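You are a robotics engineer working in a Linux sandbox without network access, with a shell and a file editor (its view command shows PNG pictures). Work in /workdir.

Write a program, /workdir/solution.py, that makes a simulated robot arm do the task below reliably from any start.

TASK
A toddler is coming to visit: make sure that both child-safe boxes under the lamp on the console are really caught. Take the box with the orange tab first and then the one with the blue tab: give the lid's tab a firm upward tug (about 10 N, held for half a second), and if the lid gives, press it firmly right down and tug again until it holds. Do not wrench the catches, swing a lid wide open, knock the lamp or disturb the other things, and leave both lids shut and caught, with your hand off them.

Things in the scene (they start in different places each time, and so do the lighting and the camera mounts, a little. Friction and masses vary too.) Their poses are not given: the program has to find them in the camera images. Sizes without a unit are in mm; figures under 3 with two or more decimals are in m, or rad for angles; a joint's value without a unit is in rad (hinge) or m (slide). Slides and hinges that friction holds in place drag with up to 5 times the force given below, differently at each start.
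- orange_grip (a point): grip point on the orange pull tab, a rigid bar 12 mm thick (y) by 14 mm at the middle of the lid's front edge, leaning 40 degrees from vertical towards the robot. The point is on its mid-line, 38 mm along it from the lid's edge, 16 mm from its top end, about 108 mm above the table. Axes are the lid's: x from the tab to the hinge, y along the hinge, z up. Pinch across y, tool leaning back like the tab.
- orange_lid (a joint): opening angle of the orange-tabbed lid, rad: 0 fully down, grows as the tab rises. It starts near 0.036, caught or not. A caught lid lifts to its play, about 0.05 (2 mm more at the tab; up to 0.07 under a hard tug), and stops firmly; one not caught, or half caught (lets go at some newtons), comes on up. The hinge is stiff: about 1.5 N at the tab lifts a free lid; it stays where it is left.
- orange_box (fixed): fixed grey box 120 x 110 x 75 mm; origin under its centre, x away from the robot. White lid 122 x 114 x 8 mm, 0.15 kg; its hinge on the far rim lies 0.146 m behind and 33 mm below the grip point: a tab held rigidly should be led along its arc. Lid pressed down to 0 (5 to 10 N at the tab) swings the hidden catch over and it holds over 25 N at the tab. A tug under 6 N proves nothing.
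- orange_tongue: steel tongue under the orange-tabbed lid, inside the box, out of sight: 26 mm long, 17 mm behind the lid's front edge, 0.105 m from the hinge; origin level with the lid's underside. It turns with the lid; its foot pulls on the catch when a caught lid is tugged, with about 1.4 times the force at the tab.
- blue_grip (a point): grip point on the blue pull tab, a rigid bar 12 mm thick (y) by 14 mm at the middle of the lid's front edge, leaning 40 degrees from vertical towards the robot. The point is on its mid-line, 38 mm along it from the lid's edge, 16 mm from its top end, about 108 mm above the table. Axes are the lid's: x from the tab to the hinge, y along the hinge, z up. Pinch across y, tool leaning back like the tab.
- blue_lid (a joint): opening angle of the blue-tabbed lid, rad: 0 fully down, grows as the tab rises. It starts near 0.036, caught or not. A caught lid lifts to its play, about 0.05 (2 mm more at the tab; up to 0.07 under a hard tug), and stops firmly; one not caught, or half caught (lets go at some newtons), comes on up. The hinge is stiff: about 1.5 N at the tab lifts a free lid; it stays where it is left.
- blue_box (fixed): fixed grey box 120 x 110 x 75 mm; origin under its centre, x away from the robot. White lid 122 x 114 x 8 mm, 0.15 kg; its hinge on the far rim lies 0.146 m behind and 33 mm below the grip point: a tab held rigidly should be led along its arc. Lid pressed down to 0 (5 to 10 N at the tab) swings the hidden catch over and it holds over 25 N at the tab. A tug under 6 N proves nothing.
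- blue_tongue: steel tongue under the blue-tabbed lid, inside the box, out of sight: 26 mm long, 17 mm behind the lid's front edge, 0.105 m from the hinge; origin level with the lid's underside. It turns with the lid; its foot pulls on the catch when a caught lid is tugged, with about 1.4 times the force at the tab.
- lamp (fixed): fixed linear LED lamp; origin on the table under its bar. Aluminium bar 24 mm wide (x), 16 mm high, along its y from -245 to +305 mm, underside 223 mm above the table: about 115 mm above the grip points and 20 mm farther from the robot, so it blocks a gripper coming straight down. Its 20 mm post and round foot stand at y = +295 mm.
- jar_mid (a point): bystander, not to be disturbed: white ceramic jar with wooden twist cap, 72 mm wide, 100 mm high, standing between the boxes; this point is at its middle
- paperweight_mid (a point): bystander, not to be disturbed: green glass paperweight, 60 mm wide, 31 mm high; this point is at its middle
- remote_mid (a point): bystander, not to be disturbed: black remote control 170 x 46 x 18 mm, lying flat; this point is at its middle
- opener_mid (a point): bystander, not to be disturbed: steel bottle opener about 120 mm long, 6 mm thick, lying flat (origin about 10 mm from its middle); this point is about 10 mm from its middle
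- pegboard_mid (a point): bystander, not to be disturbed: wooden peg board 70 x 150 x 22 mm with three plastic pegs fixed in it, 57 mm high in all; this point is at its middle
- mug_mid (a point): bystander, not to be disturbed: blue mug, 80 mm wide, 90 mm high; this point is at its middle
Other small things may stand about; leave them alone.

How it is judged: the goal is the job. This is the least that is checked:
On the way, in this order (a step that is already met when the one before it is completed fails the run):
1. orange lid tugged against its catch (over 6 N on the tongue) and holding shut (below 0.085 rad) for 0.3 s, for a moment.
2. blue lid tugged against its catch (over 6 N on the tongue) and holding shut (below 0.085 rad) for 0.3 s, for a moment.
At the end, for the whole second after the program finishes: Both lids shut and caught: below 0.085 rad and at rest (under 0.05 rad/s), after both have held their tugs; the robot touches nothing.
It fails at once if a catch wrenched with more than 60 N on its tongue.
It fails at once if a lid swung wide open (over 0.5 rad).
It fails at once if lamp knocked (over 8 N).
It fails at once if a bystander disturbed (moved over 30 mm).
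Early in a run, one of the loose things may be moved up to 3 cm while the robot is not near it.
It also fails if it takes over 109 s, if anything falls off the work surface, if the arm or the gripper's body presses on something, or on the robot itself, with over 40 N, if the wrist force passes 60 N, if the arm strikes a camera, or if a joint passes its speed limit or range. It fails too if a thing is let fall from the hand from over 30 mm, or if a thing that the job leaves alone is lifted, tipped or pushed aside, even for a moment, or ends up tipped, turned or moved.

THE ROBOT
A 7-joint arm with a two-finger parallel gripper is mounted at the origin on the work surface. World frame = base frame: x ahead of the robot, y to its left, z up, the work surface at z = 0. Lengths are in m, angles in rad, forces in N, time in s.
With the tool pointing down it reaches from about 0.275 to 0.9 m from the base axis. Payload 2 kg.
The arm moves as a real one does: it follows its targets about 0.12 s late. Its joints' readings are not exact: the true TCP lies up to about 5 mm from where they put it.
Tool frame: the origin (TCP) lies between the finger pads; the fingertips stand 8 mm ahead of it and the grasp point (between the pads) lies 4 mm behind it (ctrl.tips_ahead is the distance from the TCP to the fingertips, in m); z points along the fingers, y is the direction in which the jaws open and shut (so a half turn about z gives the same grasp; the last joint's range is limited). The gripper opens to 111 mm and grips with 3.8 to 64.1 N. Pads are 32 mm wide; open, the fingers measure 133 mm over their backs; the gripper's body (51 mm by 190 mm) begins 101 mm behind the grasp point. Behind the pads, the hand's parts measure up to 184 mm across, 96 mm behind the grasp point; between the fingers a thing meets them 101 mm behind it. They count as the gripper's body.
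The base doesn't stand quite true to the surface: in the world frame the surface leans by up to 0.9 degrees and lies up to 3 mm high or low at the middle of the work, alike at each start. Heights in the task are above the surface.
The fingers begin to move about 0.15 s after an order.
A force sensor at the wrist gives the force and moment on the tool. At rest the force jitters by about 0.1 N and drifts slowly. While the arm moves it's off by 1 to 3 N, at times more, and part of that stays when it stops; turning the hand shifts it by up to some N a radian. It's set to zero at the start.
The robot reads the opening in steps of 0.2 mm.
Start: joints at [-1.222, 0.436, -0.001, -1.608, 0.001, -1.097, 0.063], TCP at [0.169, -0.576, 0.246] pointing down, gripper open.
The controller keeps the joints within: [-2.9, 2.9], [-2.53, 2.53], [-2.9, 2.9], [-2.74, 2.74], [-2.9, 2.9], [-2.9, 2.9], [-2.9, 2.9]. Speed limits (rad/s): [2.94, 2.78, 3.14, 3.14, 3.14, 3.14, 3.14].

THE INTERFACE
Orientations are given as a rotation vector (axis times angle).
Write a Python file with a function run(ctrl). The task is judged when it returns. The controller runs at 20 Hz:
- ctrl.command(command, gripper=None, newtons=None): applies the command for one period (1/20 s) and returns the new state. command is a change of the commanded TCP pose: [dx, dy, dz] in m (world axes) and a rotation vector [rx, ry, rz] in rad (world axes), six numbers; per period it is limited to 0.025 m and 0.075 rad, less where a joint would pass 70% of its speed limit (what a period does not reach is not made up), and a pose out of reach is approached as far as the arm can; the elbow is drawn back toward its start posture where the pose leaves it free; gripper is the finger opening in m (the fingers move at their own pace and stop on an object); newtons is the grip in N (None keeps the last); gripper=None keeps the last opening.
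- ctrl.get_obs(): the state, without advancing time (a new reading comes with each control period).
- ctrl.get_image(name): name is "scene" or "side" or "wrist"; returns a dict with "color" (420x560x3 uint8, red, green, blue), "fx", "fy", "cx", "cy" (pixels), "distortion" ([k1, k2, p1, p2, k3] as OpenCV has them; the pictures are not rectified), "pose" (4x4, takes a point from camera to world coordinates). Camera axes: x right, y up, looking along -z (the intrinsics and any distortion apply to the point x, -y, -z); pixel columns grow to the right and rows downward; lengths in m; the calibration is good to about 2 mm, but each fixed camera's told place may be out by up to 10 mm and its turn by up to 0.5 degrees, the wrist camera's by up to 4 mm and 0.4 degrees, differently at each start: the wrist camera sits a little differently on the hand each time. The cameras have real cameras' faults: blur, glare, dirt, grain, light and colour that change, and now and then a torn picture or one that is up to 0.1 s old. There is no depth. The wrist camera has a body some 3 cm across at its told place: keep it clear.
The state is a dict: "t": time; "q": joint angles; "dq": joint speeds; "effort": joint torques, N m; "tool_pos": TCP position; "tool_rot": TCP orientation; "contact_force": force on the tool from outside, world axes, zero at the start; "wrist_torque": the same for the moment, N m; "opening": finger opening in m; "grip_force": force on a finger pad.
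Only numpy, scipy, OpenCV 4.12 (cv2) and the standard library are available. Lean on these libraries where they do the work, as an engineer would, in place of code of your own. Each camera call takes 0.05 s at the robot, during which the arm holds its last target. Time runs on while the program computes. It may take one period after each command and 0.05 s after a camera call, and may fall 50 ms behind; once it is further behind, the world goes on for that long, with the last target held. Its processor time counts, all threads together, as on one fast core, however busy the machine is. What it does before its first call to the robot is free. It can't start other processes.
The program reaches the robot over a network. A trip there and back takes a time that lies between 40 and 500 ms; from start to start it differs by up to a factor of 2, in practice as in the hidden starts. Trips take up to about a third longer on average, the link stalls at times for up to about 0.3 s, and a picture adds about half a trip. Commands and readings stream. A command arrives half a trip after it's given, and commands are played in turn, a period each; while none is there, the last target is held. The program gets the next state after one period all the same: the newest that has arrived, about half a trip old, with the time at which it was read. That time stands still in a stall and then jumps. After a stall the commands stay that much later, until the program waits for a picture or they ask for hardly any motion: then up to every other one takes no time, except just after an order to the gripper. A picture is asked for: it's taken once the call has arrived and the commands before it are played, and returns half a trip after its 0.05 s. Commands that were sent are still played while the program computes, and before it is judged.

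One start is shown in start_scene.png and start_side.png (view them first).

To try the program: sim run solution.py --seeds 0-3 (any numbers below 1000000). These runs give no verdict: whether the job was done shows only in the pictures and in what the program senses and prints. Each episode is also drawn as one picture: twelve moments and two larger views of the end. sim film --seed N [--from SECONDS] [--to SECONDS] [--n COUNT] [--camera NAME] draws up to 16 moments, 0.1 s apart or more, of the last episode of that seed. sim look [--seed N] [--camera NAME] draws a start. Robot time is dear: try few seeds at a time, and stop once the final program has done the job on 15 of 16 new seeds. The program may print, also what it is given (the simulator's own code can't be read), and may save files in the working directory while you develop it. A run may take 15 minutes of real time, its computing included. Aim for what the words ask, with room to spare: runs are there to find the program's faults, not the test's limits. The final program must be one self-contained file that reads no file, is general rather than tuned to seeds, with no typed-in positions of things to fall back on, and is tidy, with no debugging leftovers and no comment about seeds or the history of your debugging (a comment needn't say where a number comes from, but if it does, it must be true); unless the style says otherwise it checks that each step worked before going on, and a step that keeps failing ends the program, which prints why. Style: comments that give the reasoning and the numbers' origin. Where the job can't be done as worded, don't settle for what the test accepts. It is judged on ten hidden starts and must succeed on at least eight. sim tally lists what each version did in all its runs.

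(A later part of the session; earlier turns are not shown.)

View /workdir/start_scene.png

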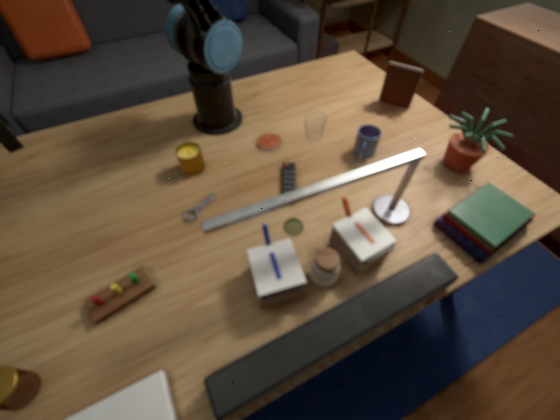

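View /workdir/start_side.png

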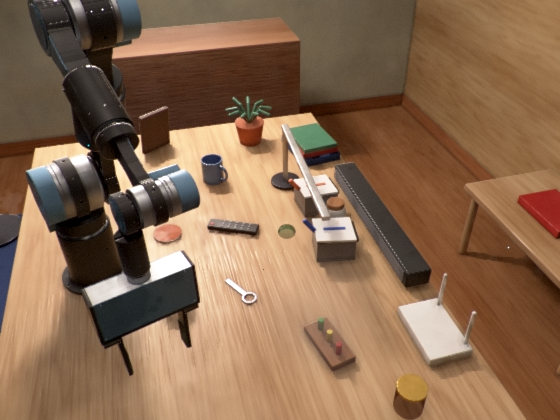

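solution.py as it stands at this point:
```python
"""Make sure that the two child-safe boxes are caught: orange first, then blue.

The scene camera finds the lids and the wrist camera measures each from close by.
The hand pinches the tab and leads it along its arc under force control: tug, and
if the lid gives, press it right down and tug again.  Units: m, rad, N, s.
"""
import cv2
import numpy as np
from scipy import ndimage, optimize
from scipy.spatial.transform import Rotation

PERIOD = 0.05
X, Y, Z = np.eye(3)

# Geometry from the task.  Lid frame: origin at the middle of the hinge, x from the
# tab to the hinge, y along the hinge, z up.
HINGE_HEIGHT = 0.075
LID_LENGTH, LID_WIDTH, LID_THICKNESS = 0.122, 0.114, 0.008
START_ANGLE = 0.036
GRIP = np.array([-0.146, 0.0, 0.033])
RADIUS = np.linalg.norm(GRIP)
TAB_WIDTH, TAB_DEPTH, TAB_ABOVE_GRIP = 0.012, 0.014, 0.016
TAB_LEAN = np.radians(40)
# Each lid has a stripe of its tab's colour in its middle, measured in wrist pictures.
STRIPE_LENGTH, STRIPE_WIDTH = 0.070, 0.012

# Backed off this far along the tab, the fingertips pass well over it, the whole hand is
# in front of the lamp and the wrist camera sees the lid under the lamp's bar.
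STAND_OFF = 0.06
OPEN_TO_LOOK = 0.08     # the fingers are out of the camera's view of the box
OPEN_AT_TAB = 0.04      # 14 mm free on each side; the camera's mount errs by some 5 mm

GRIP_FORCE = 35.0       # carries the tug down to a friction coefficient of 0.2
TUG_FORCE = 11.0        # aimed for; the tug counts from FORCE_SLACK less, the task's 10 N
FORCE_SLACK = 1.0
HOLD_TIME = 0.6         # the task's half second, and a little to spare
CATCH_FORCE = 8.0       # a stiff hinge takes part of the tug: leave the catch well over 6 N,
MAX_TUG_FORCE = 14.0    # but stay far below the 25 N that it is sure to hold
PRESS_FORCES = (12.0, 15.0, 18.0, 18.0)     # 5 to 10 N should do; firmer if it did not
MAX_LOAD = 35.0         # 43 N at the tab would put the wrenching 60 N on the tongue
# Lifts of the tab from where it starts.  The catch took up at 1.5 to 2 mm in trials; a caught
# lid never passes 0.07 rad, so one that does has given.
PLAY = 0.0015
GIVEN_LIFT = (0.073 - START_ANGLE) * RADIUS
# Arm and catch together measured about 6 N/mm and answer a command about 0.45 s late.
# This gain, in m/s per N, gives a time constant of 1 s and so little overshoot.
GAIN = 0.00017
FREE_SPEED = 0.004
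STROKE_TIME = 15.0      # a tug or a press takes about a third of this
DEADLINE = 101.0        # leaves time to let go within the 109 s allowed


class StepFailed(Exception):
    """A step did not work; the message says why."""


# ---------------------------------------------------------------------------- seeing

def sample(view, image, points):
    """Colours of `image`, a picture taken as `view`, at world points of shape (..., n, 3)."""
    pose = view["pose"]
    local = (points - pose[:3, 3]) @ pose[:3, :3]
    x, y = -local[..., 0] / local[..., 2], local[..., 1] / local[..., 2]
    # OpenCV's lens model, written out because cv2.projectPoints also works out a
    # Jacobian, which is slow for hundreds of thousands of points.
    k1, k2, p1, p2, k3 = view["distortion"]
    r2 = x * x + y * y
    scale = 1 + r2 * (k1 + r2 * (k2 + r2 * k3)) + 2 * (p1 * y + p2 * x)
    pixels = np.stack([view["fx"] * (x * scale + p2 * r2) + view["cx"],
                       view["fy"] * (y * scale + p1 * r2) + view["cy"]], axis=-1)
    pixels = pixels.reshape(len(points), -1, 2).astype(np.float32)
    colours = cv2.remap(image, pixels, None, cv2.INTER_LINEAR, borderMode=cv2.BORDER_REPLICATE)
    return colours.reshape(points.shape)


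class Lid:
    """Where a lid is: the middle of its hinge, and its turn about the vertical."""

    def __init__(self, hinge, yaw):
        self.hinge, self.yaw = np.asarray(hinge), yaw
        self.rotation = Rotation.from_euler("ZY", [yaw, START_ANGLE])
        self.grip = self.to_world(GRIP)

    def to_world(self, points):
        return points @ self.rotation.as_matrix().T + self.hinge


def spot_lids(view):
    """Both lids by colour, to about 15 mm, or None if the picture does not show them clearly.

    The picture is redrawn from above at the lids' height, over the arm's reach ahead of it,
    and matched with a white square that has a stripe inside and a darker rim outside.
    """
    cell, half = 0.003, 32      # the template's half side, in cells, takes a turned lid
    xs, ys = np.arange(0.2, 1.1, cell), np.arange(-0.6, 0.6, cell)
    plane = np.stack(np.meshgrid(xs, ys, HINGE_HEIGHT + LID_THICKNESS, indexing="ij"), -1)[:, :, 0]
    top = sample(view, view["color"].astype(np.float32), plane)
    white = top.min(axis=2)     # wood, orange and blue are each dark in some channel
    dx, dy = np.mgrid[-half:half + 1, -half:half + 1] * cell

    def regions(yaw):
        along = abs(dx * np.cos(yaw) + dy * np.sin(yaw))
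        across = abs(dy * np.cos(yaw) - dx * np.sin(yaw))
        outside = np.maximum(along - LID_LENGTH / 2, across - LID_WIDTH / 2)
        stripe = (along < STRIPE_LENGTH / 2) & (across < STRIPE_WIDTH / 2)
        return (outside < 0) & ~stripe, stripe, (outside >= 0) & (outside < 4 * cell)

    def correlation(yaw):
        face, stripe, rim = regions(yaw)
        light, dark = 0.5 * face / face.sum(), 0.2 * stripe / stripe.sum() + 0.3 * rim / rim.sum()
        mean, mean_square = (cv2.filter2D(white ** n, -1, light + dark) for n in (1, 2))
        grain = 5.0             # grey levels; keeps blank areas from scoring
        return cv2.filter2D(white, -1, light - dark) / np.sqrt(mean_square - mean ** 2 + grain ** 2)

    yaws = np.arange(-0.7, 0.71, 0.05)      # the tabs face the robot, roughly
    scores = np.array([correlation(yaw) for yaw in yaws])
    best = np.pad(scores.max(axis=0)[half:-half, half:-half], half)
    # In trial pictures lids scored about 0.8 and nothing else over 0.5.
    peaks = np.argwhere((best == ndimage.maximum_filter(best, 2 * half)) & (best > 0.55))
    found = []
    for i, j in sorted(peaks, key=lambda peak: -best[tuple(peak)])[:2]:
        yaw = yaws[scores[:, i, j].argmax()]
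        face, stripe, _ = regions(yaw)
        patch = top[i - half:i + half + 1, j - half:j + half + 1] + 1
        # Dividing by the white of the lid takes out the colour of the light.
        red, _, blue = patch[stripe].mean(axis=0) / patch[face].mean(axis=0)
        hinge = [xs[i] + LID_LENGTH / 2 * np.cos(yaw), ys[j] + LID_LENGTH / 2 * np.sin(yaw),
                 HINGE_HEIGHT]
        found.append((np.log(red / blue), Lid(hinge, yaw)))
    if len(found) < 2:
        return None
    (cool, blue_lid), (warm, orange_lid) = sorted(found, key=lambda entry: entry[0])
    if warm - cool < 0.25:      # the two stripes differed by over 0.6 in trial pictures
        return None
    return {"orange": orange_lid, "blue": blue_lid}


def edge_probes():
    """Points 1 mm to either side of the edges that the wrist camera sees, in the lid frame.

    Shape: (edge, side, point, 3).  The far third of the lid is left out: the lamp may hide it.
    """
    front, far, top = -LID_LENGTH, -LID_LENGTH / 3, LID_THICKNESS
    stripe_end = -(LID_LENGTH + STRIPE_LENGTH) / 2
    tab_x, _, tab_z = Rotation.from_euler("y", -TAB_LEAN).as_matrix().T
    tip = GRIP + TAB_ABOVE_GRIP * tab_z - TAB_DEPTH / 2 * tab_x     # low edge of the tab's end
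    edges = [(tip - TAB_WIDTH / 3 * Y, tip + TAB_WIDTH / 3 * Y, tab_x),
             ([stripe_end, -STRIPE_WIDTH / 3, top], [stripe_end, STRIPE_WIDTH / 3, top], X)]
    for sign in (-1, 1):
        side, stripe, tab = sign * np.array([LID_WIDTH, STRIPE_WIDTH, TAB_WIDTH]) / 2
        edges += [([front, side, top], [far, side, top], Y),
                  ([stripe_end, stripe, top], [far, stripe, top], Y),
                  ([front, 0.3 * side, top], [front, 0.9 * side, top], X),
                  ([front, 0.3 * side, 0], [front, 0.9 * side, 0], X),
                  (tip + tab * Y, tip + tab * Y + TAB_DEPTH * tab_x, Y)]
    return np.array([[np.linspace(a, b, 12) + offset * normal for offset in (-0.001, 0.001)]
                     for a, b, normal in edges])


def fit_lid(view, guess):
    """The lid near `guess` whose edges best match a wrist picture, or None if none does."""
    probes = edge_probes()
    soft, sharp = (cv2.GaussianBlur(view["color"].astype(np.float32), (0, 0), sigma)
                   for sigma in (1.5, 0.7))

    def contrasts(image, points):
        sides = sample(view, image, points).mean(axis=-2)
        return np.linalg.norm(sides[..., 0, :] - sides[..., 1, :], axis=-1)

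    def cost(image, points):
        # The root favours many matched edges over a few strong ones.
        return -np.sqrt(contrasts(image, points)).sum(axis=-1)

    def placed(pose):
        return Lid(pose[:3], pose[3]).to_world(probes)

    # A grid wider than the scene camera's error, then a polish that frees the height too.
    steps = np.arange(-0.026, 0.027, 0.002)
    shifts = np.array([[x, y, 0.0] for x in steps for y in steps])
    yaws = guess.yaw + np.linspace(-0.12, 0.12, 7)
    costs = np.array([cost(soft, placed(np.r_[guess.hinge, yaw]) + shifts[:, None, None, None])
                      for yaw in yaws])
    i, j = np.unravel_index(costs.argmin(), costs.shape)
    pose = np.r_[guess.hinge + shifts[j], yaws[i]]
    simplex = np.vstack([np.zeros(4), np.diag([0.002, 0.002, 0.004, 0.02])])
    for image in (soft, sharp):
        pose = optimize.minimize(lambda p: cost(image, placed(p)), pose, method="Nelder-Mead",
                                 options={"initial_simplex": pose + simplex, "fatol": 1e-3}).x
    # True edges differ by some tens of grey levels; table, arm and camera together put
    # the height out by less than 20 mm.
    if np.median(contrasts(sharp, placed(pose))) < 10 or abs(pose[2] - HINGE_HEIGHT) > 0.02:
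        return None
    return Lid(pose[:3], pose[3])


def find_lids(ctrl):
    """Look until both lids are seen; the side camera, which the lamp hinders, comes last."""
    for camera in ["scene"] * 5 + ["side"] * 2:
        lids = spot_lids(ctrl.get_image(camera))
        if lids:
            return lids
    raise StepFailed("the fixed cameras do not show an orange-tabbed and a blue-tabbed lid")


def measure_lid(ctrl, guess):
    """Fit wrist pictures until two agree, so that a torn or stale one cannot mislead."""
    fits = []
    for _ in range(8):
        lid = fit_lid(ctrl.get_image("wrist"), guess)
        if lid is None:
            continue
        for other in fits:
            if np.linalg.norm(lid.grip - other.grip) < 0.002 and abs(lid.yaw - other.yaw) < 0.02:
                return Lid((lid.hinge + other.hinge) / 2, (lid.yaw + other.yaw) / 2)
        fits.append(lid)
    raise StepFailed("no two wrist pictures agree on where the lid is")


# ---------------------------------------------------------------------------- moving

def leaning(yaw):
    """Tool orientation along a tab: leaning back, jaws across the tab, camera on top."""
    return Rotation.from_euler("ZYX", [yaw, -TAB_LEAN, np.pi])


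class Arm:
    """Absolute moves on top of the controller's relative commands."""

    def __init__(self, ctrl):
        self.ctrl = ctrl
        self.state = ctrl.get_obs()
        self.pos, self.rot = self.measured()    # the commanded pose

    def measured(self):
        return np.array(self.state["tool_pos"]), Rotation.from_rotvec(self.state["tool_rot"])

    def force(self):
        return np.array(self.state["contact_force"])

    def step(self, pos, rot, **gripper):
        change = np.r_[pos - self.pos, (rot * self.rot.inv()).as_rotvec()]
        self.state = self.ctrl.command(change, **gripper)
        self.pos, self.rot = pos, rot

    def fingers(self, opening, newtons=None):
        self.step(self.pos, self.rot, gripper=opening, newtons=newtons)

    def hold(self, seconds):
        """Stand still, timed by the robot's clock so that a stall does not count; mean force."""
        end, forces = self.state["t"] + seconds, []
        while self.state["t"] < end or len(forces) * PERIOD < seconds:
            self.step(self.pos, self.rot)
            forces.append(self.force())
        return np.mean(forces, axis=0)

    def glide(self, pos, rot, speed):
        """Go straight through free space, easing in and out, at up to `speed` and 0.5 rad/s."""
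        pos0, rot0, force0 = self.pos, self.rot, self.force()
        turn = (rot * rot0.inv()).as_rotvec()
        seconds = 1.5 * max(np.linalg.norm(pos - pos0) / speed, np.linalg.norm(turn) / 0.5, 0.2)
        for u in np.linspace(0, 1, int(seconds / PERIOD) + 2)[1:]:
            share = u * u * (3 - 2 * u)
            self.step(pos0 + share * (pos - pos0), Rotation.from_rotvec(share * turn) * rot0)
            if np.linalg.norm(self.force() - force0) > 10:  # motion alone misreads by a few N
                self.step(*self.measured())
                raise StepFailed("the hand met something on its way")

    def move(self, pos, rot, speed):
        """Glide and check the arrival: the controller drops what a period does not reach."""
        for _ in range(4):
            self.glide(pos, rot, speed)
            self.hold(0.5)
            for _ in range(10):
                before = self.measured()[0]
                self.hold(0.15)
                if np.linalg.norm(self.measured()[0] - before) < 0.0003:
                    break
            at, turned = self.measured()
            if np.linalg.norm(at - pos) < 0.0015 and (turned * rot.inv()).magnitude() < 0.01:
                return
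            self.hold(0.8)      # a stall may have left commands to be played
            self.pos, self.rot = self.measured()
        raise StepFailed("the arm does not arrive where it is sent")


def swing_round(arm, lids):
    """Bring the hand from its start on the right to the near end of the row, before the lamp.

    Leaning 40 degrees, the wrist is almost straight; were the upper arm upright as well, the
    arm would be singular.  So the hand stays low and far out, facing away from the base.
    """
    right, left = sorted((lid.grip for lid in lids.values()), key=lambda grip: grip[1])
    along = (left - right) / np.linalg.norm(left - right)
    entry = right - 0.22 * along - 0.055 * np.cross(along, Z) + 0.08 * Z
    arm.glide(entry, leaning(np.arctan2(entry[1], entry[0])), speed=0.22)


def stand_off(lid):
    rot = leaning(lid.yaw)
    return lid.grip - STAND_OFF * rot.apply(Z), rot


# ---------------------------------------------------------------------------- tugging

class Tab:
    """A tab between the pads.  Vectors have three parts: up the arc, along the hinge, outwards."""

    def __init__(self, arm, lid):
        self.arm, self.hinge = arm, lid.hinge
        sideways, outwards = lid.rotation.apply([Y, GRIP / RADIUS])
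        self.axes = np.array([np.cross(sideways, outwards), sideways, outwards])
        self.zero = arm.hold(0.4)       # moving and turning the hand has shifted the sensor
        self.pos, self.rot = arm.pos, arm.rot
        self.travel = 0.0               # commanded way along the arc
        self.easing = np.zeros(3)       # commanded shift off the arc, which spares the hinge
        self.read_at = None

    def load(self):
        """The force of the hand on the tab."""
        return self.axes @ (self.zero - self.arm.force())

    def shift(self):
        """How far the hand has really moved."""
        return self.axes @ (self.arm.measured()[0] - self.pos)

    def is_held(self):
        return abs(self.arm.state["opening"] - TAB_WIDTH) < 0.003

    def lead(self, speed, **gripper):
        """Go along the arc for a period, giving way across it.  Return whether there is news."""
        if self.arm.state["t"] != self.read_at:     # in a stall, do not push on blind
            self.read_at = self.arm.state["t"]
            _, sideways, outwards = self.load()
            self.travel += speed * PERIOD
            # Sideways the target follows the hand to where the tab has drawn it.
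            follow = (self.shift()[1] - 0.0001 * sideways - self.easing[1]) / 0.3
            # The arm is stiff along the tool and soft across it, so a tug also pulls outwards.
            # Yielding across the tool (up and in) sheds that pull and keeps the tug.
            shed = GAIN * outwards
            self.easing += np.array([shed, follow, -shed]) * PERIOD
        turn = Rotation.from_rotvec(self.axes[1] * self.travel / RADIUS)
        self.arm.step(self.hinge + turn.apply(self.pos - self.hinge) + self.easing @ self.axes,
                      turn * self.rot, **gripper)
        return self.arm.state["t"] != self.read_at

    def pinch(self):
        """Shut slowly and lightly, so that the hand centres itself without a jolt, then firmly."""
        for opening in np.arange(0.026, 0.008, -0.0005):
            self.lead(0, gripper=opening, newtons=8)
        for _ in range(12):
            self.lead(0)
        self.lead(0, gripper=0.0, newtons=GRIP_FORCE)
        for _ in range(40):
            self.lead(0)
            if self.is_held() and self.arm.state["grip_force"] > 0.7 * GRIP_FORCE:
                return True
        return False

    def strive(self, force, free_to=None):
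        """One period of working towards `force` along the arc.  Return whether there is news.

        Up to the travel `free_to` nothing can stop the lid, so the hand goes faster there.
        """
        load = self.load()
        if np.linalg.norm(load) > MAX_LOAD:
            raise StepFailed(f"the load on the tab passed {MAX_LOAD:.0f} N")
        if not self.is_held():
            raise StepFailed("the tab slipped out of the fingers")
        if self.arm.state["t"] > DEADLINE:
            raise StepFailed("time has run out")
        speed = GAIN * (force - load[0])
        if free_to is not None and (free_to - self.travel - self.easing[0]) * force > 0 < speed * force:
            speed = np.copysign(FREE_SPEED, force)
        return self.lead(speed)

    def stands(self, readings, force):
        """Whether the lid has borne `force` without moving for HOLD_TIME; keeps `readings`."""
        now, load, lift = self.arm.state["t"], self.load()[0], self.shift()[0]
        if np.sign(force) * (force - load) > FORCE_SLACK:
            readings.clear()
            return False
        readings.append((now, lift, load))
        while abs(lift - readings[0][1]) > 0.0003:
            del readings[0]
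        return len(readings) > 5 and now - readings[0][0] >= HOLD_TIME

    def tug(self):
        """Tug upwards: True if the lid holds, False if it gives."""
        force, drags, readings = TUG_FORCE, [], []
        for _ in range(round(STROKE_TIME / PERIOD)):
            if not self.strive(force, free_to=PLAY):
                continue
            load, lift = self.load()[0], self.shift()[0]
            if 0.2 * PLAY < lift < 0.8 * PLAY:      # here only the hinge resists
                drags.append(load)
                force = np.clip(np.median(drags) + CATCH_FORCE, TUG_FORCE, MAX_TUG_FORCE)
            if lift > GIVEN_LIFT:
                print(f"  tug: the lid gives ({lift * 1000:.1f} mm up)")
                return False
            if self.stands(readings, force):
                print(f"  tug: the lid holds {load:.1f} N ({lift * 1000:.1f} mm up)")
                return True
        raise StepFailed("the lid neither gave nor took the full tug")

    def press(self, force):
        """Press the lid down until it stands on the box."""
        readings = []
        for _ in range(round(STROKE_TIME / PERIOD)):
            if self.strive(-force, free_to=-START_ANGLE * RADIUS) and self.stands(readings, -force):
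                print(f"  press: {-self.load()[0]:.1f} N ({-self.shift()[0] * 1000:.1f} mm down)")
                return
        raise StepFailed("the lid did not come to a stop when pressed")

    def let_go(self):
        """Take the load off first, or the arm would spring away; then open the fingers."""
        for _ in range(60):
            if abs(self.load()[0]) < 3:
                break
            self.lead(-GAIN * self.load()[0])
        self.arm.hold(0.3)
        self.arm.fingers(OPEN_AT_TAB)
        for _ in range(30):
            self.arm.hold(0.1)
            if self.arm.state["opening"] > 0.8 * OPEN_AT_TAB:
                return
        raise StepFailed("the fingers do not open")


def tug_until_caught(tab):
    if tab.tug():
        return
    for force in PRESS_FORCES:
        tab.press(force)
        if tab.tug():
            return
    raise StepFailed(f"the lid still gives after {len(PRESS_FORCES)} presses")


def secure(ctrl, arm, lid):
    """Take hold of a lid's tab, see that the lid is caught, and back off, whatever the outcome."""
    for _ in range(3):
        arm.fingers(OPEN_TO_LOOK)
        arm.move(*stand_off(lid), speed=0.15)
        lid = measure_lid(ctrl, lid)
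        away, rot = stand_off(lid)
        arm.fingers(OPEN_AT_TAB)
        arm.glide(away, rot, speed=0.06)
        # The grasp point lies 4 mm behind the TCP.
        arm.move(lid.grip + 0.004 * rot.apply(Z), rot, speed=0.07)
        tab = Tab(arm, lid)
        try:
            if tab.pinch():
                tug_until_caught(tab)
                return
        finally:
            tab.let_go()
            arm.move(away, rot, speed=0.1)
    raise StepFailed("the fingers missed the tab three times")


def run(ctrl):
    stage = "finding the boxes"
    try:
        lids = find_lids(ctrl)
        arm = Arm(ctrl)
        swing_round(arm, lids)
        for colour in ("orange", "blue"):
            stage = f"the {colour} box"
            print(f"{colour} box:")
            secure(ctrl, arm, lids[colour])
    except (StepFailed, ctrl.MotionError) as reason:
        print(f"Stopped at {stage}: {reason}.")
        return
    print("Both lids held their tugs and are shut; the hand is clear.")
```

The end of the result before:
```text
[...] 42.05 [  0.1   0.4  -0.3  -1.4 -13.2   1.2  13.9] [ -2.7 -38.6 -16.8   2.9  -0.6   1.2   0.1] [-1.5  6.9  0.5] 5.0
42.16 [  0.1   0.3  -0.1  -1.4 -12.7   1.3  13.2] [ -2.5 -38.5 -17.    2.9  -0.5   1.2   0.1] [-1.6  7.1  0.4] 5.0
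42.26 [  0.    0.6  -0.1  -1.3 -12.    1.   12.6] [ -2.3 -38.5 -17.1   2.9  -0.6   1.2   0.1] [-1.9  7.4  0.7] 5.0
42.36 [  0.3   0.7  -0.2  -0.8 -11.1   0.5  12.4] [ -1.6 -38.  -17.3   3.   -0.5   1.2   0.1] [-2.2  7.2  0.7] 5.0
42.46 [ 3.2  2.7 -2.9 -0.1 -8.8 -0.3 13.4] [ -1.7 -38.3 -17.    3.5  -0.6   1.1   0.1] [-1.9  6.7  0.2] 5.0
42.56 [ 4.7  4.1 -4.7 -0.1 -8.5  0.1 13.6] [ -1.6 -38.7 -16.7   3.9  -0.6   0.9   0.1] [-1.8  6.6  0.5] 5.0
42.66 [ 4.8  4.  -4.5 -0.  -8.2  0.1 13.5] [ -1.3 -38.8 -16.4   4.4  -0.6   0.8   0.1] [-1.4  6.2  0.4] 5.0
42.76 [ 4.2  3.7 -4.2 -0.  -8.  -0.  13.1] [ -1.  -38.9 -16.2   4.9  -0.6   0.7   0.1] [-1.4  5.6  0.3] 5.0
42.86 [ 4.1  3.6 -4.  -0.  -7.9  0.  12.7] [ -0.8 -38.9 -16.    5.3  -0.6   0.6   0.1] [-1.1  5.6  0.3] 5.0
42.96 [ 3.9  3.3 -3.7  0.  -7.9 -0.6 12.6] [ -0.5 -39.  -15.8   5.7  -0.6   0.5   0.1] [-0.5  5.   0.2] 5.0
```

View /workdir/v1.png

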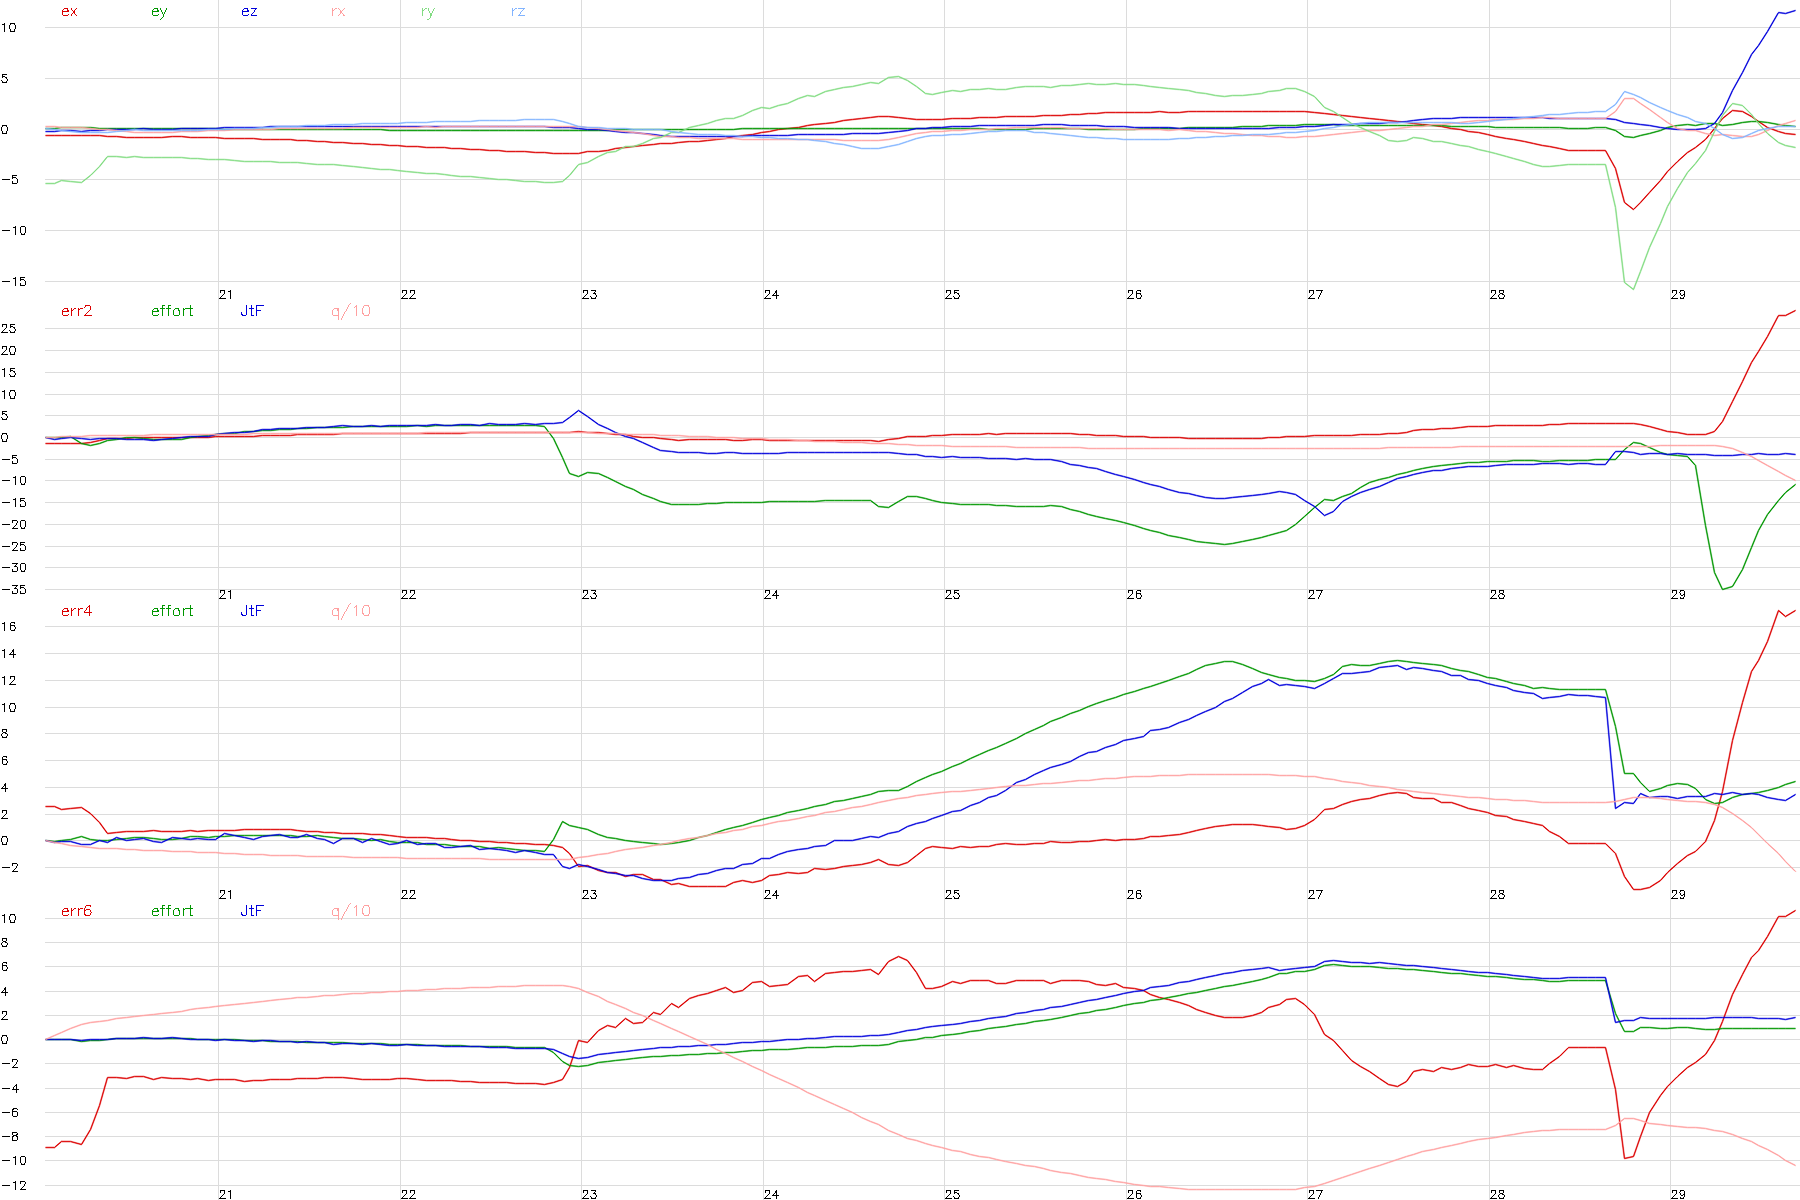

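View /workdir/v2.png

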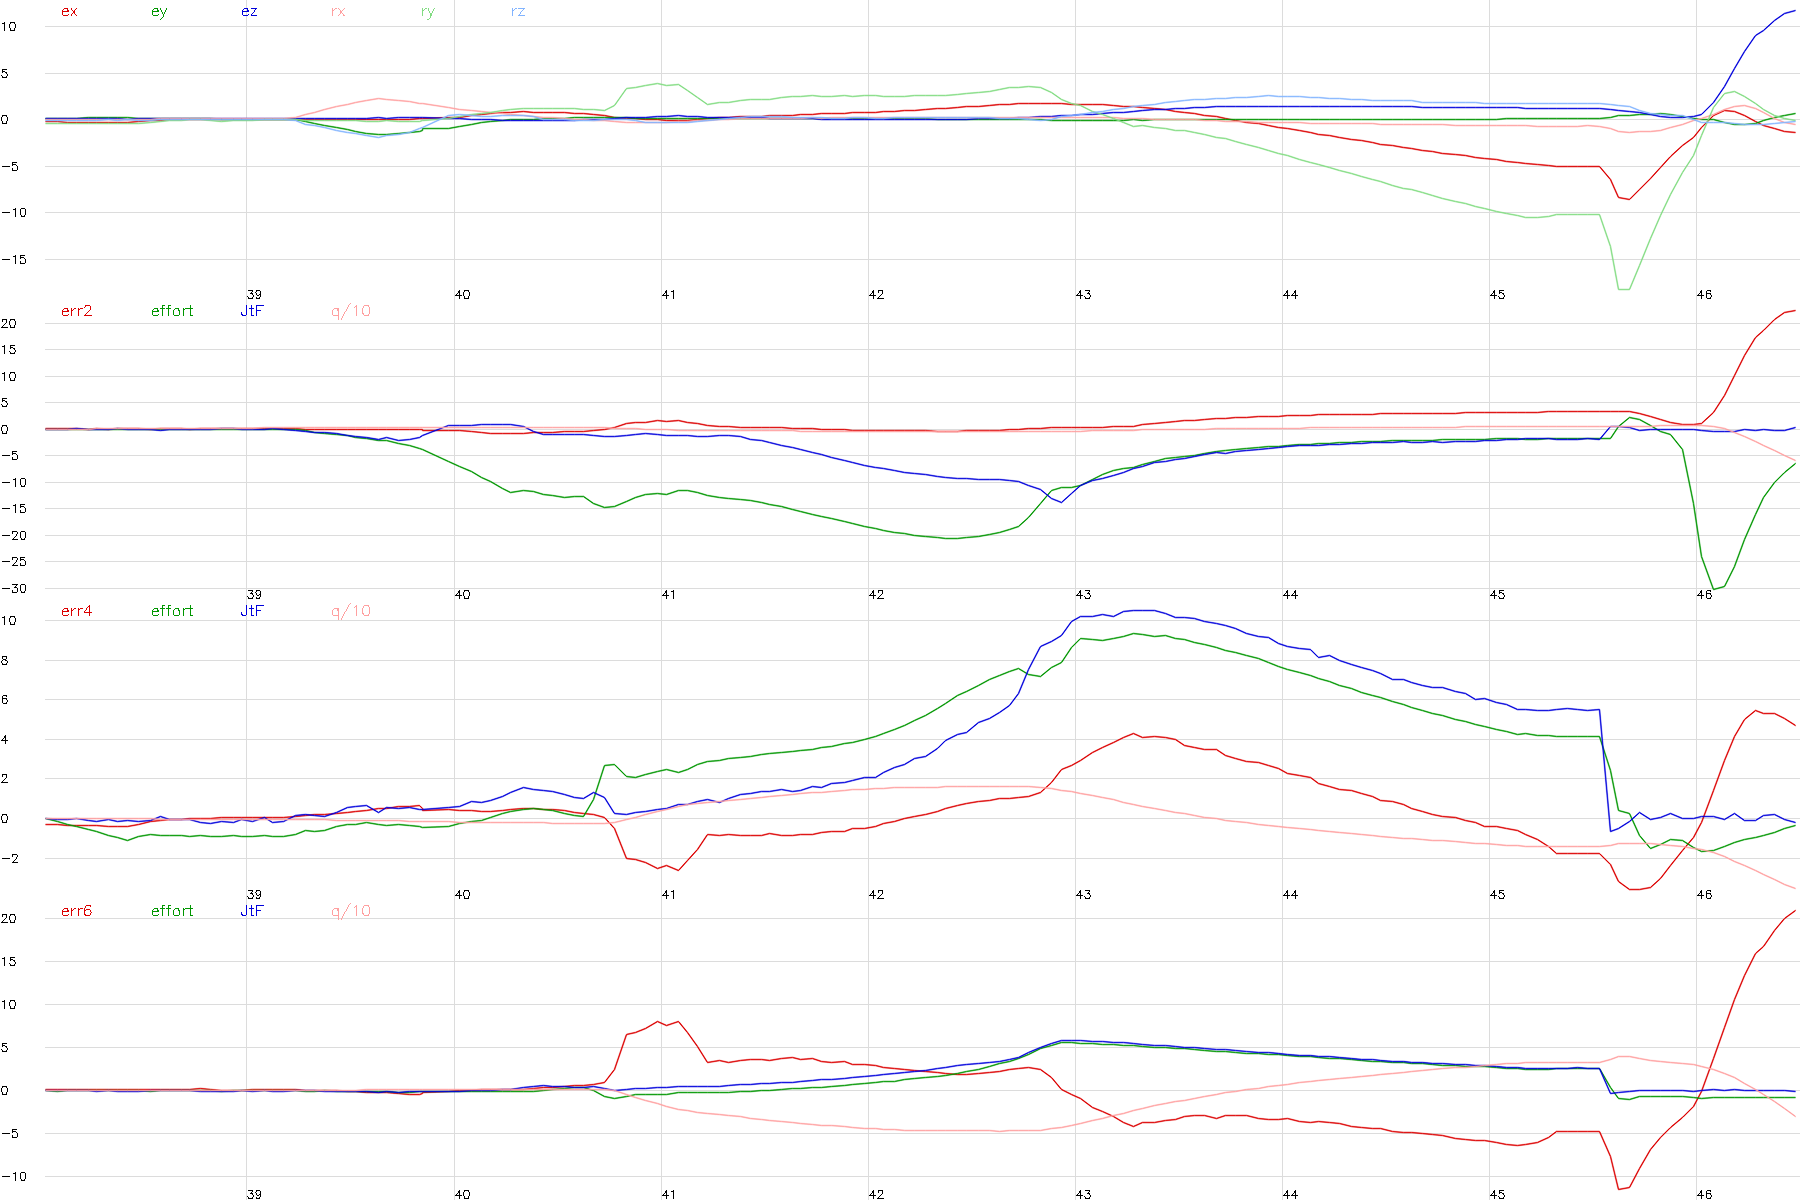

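```bash
cd /workdir; python3 - <<'E'
s=open('sol_v1.py').read()
a=s.index('    def lead(self');b=s.index('    def pinch(self')
s=s[:a]+'''    def lead(self, speed, lifting=False, **gripper):
        """Go along the arc for a period, giving way across it.  Return whether there is news.

        `lifting` says that the tab may be pulling the hand down.  Unless there is also some
        5 N of level force, the arm's servo treats that like a payload and works off the sag,
        which would double the tug.  So the target sinks towards the hand at the same rate.
        """
        if self.arm.state["t"] != self.read_at:     # in a stall, do not push on blind
            self.read_at = self.arm.state["t"]
            level, shift = self.load() @ self.axes * [1, 1, 0], self.shift()
            _, sideways, outwards = self.axes @ level
            self.speed += 0.4 * (speed - self.speed)    # a sudden reversal jolts the tab
            self.travel += self.speed * PERIOD
            # Sideways the target follows the hand to where the tab has drawn it.
            follow = (shift[1] - self.easing[1]) / SERVO_TIME - SOFT_GAIN * sideways
            # The arm is stiff along the tool and soft across it, so a tug also pulls outwards.
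            # Yielding across the tool (up and in) sheds that pull and keeps the tug.
            shed = SOFT_GAIN * outwards
            self.easing += np.array([shed, follow, -shed]) * PERIOD
            if lifting and np.linalg.norm(level) < 5:
                self.travel += (shift[0] - self.travel) * PERIOD / SERVO_TIME
                self.easing[::2] += ([0, shift[2]] - self.easing[::2]) * PERIOD / SERVO_TIME
        turn = Rotation.from_rotvec(self.axes[1] * self.travel / RADIUS)
        self.arm.step(self.hinge + turn.apply(self.pos - self.hinge) + self.easing @ self.axes,
                      turn * self.rot, **gripper)
        return self.arm.state["t"] != self.read_at

'''+s[b:]
a=s.index('        sideways, outwards = lid.rot');b=s.index('        self.zero =')
s=s[:a]+'''        sideways = lid.rotation.apply(Y)
        self.radius = np.linalg.norm(arm.pos - lid.hinge)
        outwards = (arm.pos - lid.hinge) / self.radius
        self.axes = np.array([np.cross(sideways, outwards), sideways, outwards])
'''+s[b:]
s=s.replace("self.travel / RADIUS","self.travel / self.radius")
s=s.replace("        self.travel = 0.0               # commanded way along the arc\n","        self.travel = self.speed = 0.0  # commanded way and speed along the arc\n")
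a=s.index('        speed = GAIN * (force - load[0])');b=s.index('    def stands')
s=s[:a]+'''        speed = GAIN * (force - load[0])
        if free and speed * force > 0:
            return self.lead(np.copysign(FREE_SPEED, force))
        return self.lead(speed, lifting=force > 0)

'''+s[b:]
s=s.replace("def strive(self, force, free_to=None)","def strive(self, force, free)").replace("Up to the travel `free_to` nothing can stop the lid, so the hand goes faster there.","`free` says that nothing can stop the lid here, so that the hand may go faster.")
s=s.replace('''            if not self.strive(force, free_to=PLAY):
''','''            past_catch = self.shift()[0] > 2 * PLAY and self.load()[0] < force / 2
            if not self.strive(force, free=self.aim() < PLAY or past_catch):
''')
s=s.replace("            if self.strive(-force, free_to=-START_ANGLE * RADIUS) and","            free = self.aim() > -START_ANGLE * RADIUS\n            if self.strive(-force, free) and")
s=s.replace('''    def is_held''','''    def aim(self):
        """The commanded lift, with the way that the hand needs to stop."""
        return self.travel + self.easing[0] + 2 * PERIOD * self.speed

    def is_held''')
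s=s.replace('''            if abs(self.load()[0]) < 3:
                break
            self.lead(-GAIN * self.load()[0])
        self.arm.hold(0.3)
''','''            if np.linalg.norm(self.load()) < 4:
                break
            self.lead(-GAIN * self.load()[0], lifting=self.load()[0] > 0)
''')
s=s.replace("GAIN = 0.00017\n","GAIN = 0.00016\nSOFT_GAIN = 0.00025     # the same across the tool, where the arm measured 3 to 4 N/mm\nSERVO_TIME = 0.35       # measured time in which the arm's servo works off a sag\n")
open('solution.py','w').write(s)
E
sed -i 's/cp=s.cp,k=k/cp=s.cp,k=k,c=np.array(c)/' logwrap.py
cat solution.py logwrap.py > dev.py; sim run dev.py --seeds 1-2; python3 plot.py data/r_996333.pkl data/r_1009801.pkl
```

View /workdir/v.png

```text
seed 1: ran (53.85 s, 0.82 s of it while the program computed)
  peaks (forces smoothed over 0.04 s; joint_speed as a share of its limit): {'wrist_N': 23.15, 'joint_speed': 0.25}
  printed:
    orange box:
      tug: the lid gives (5.7 mm up)
      press: 11.6 N (5.3 mm down)
      tug: the lid holds 10.6 N (2.7 mm up)
    blue box:
      tug: the lid holds 11.7 N (2.1 mm up)
    Both lids held their tugs and are shut; the hand is clear.
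    data/r_996333.pkl
seed 2: ran (55.54 s, 0.9 s of it while the program computed)
  peaks (forces smoothed over 0.04 s; joint_speed as a share of its limit): {'wrist_N': 22.38, 'joint_speed': 0.24}
  printed:
    orange box:
      tug: the lid gives (5.6 mm up)
      press: 12.9 N (5.7 mm down)
      tug: the lid holds 13.2 N (2.7 mm up)
    blue box:
      tug: the lid holds 15.6 N (2.4 mm up)
    Both lids held their tugs and are shut; the hand is clear.
    data/r_1009801.pkl
seed 1 drawn, picture: /workdir/pics/film_15_1.png
seed 2 drawn, picture: /workdir/pics/film_15_2.png
2 run
```

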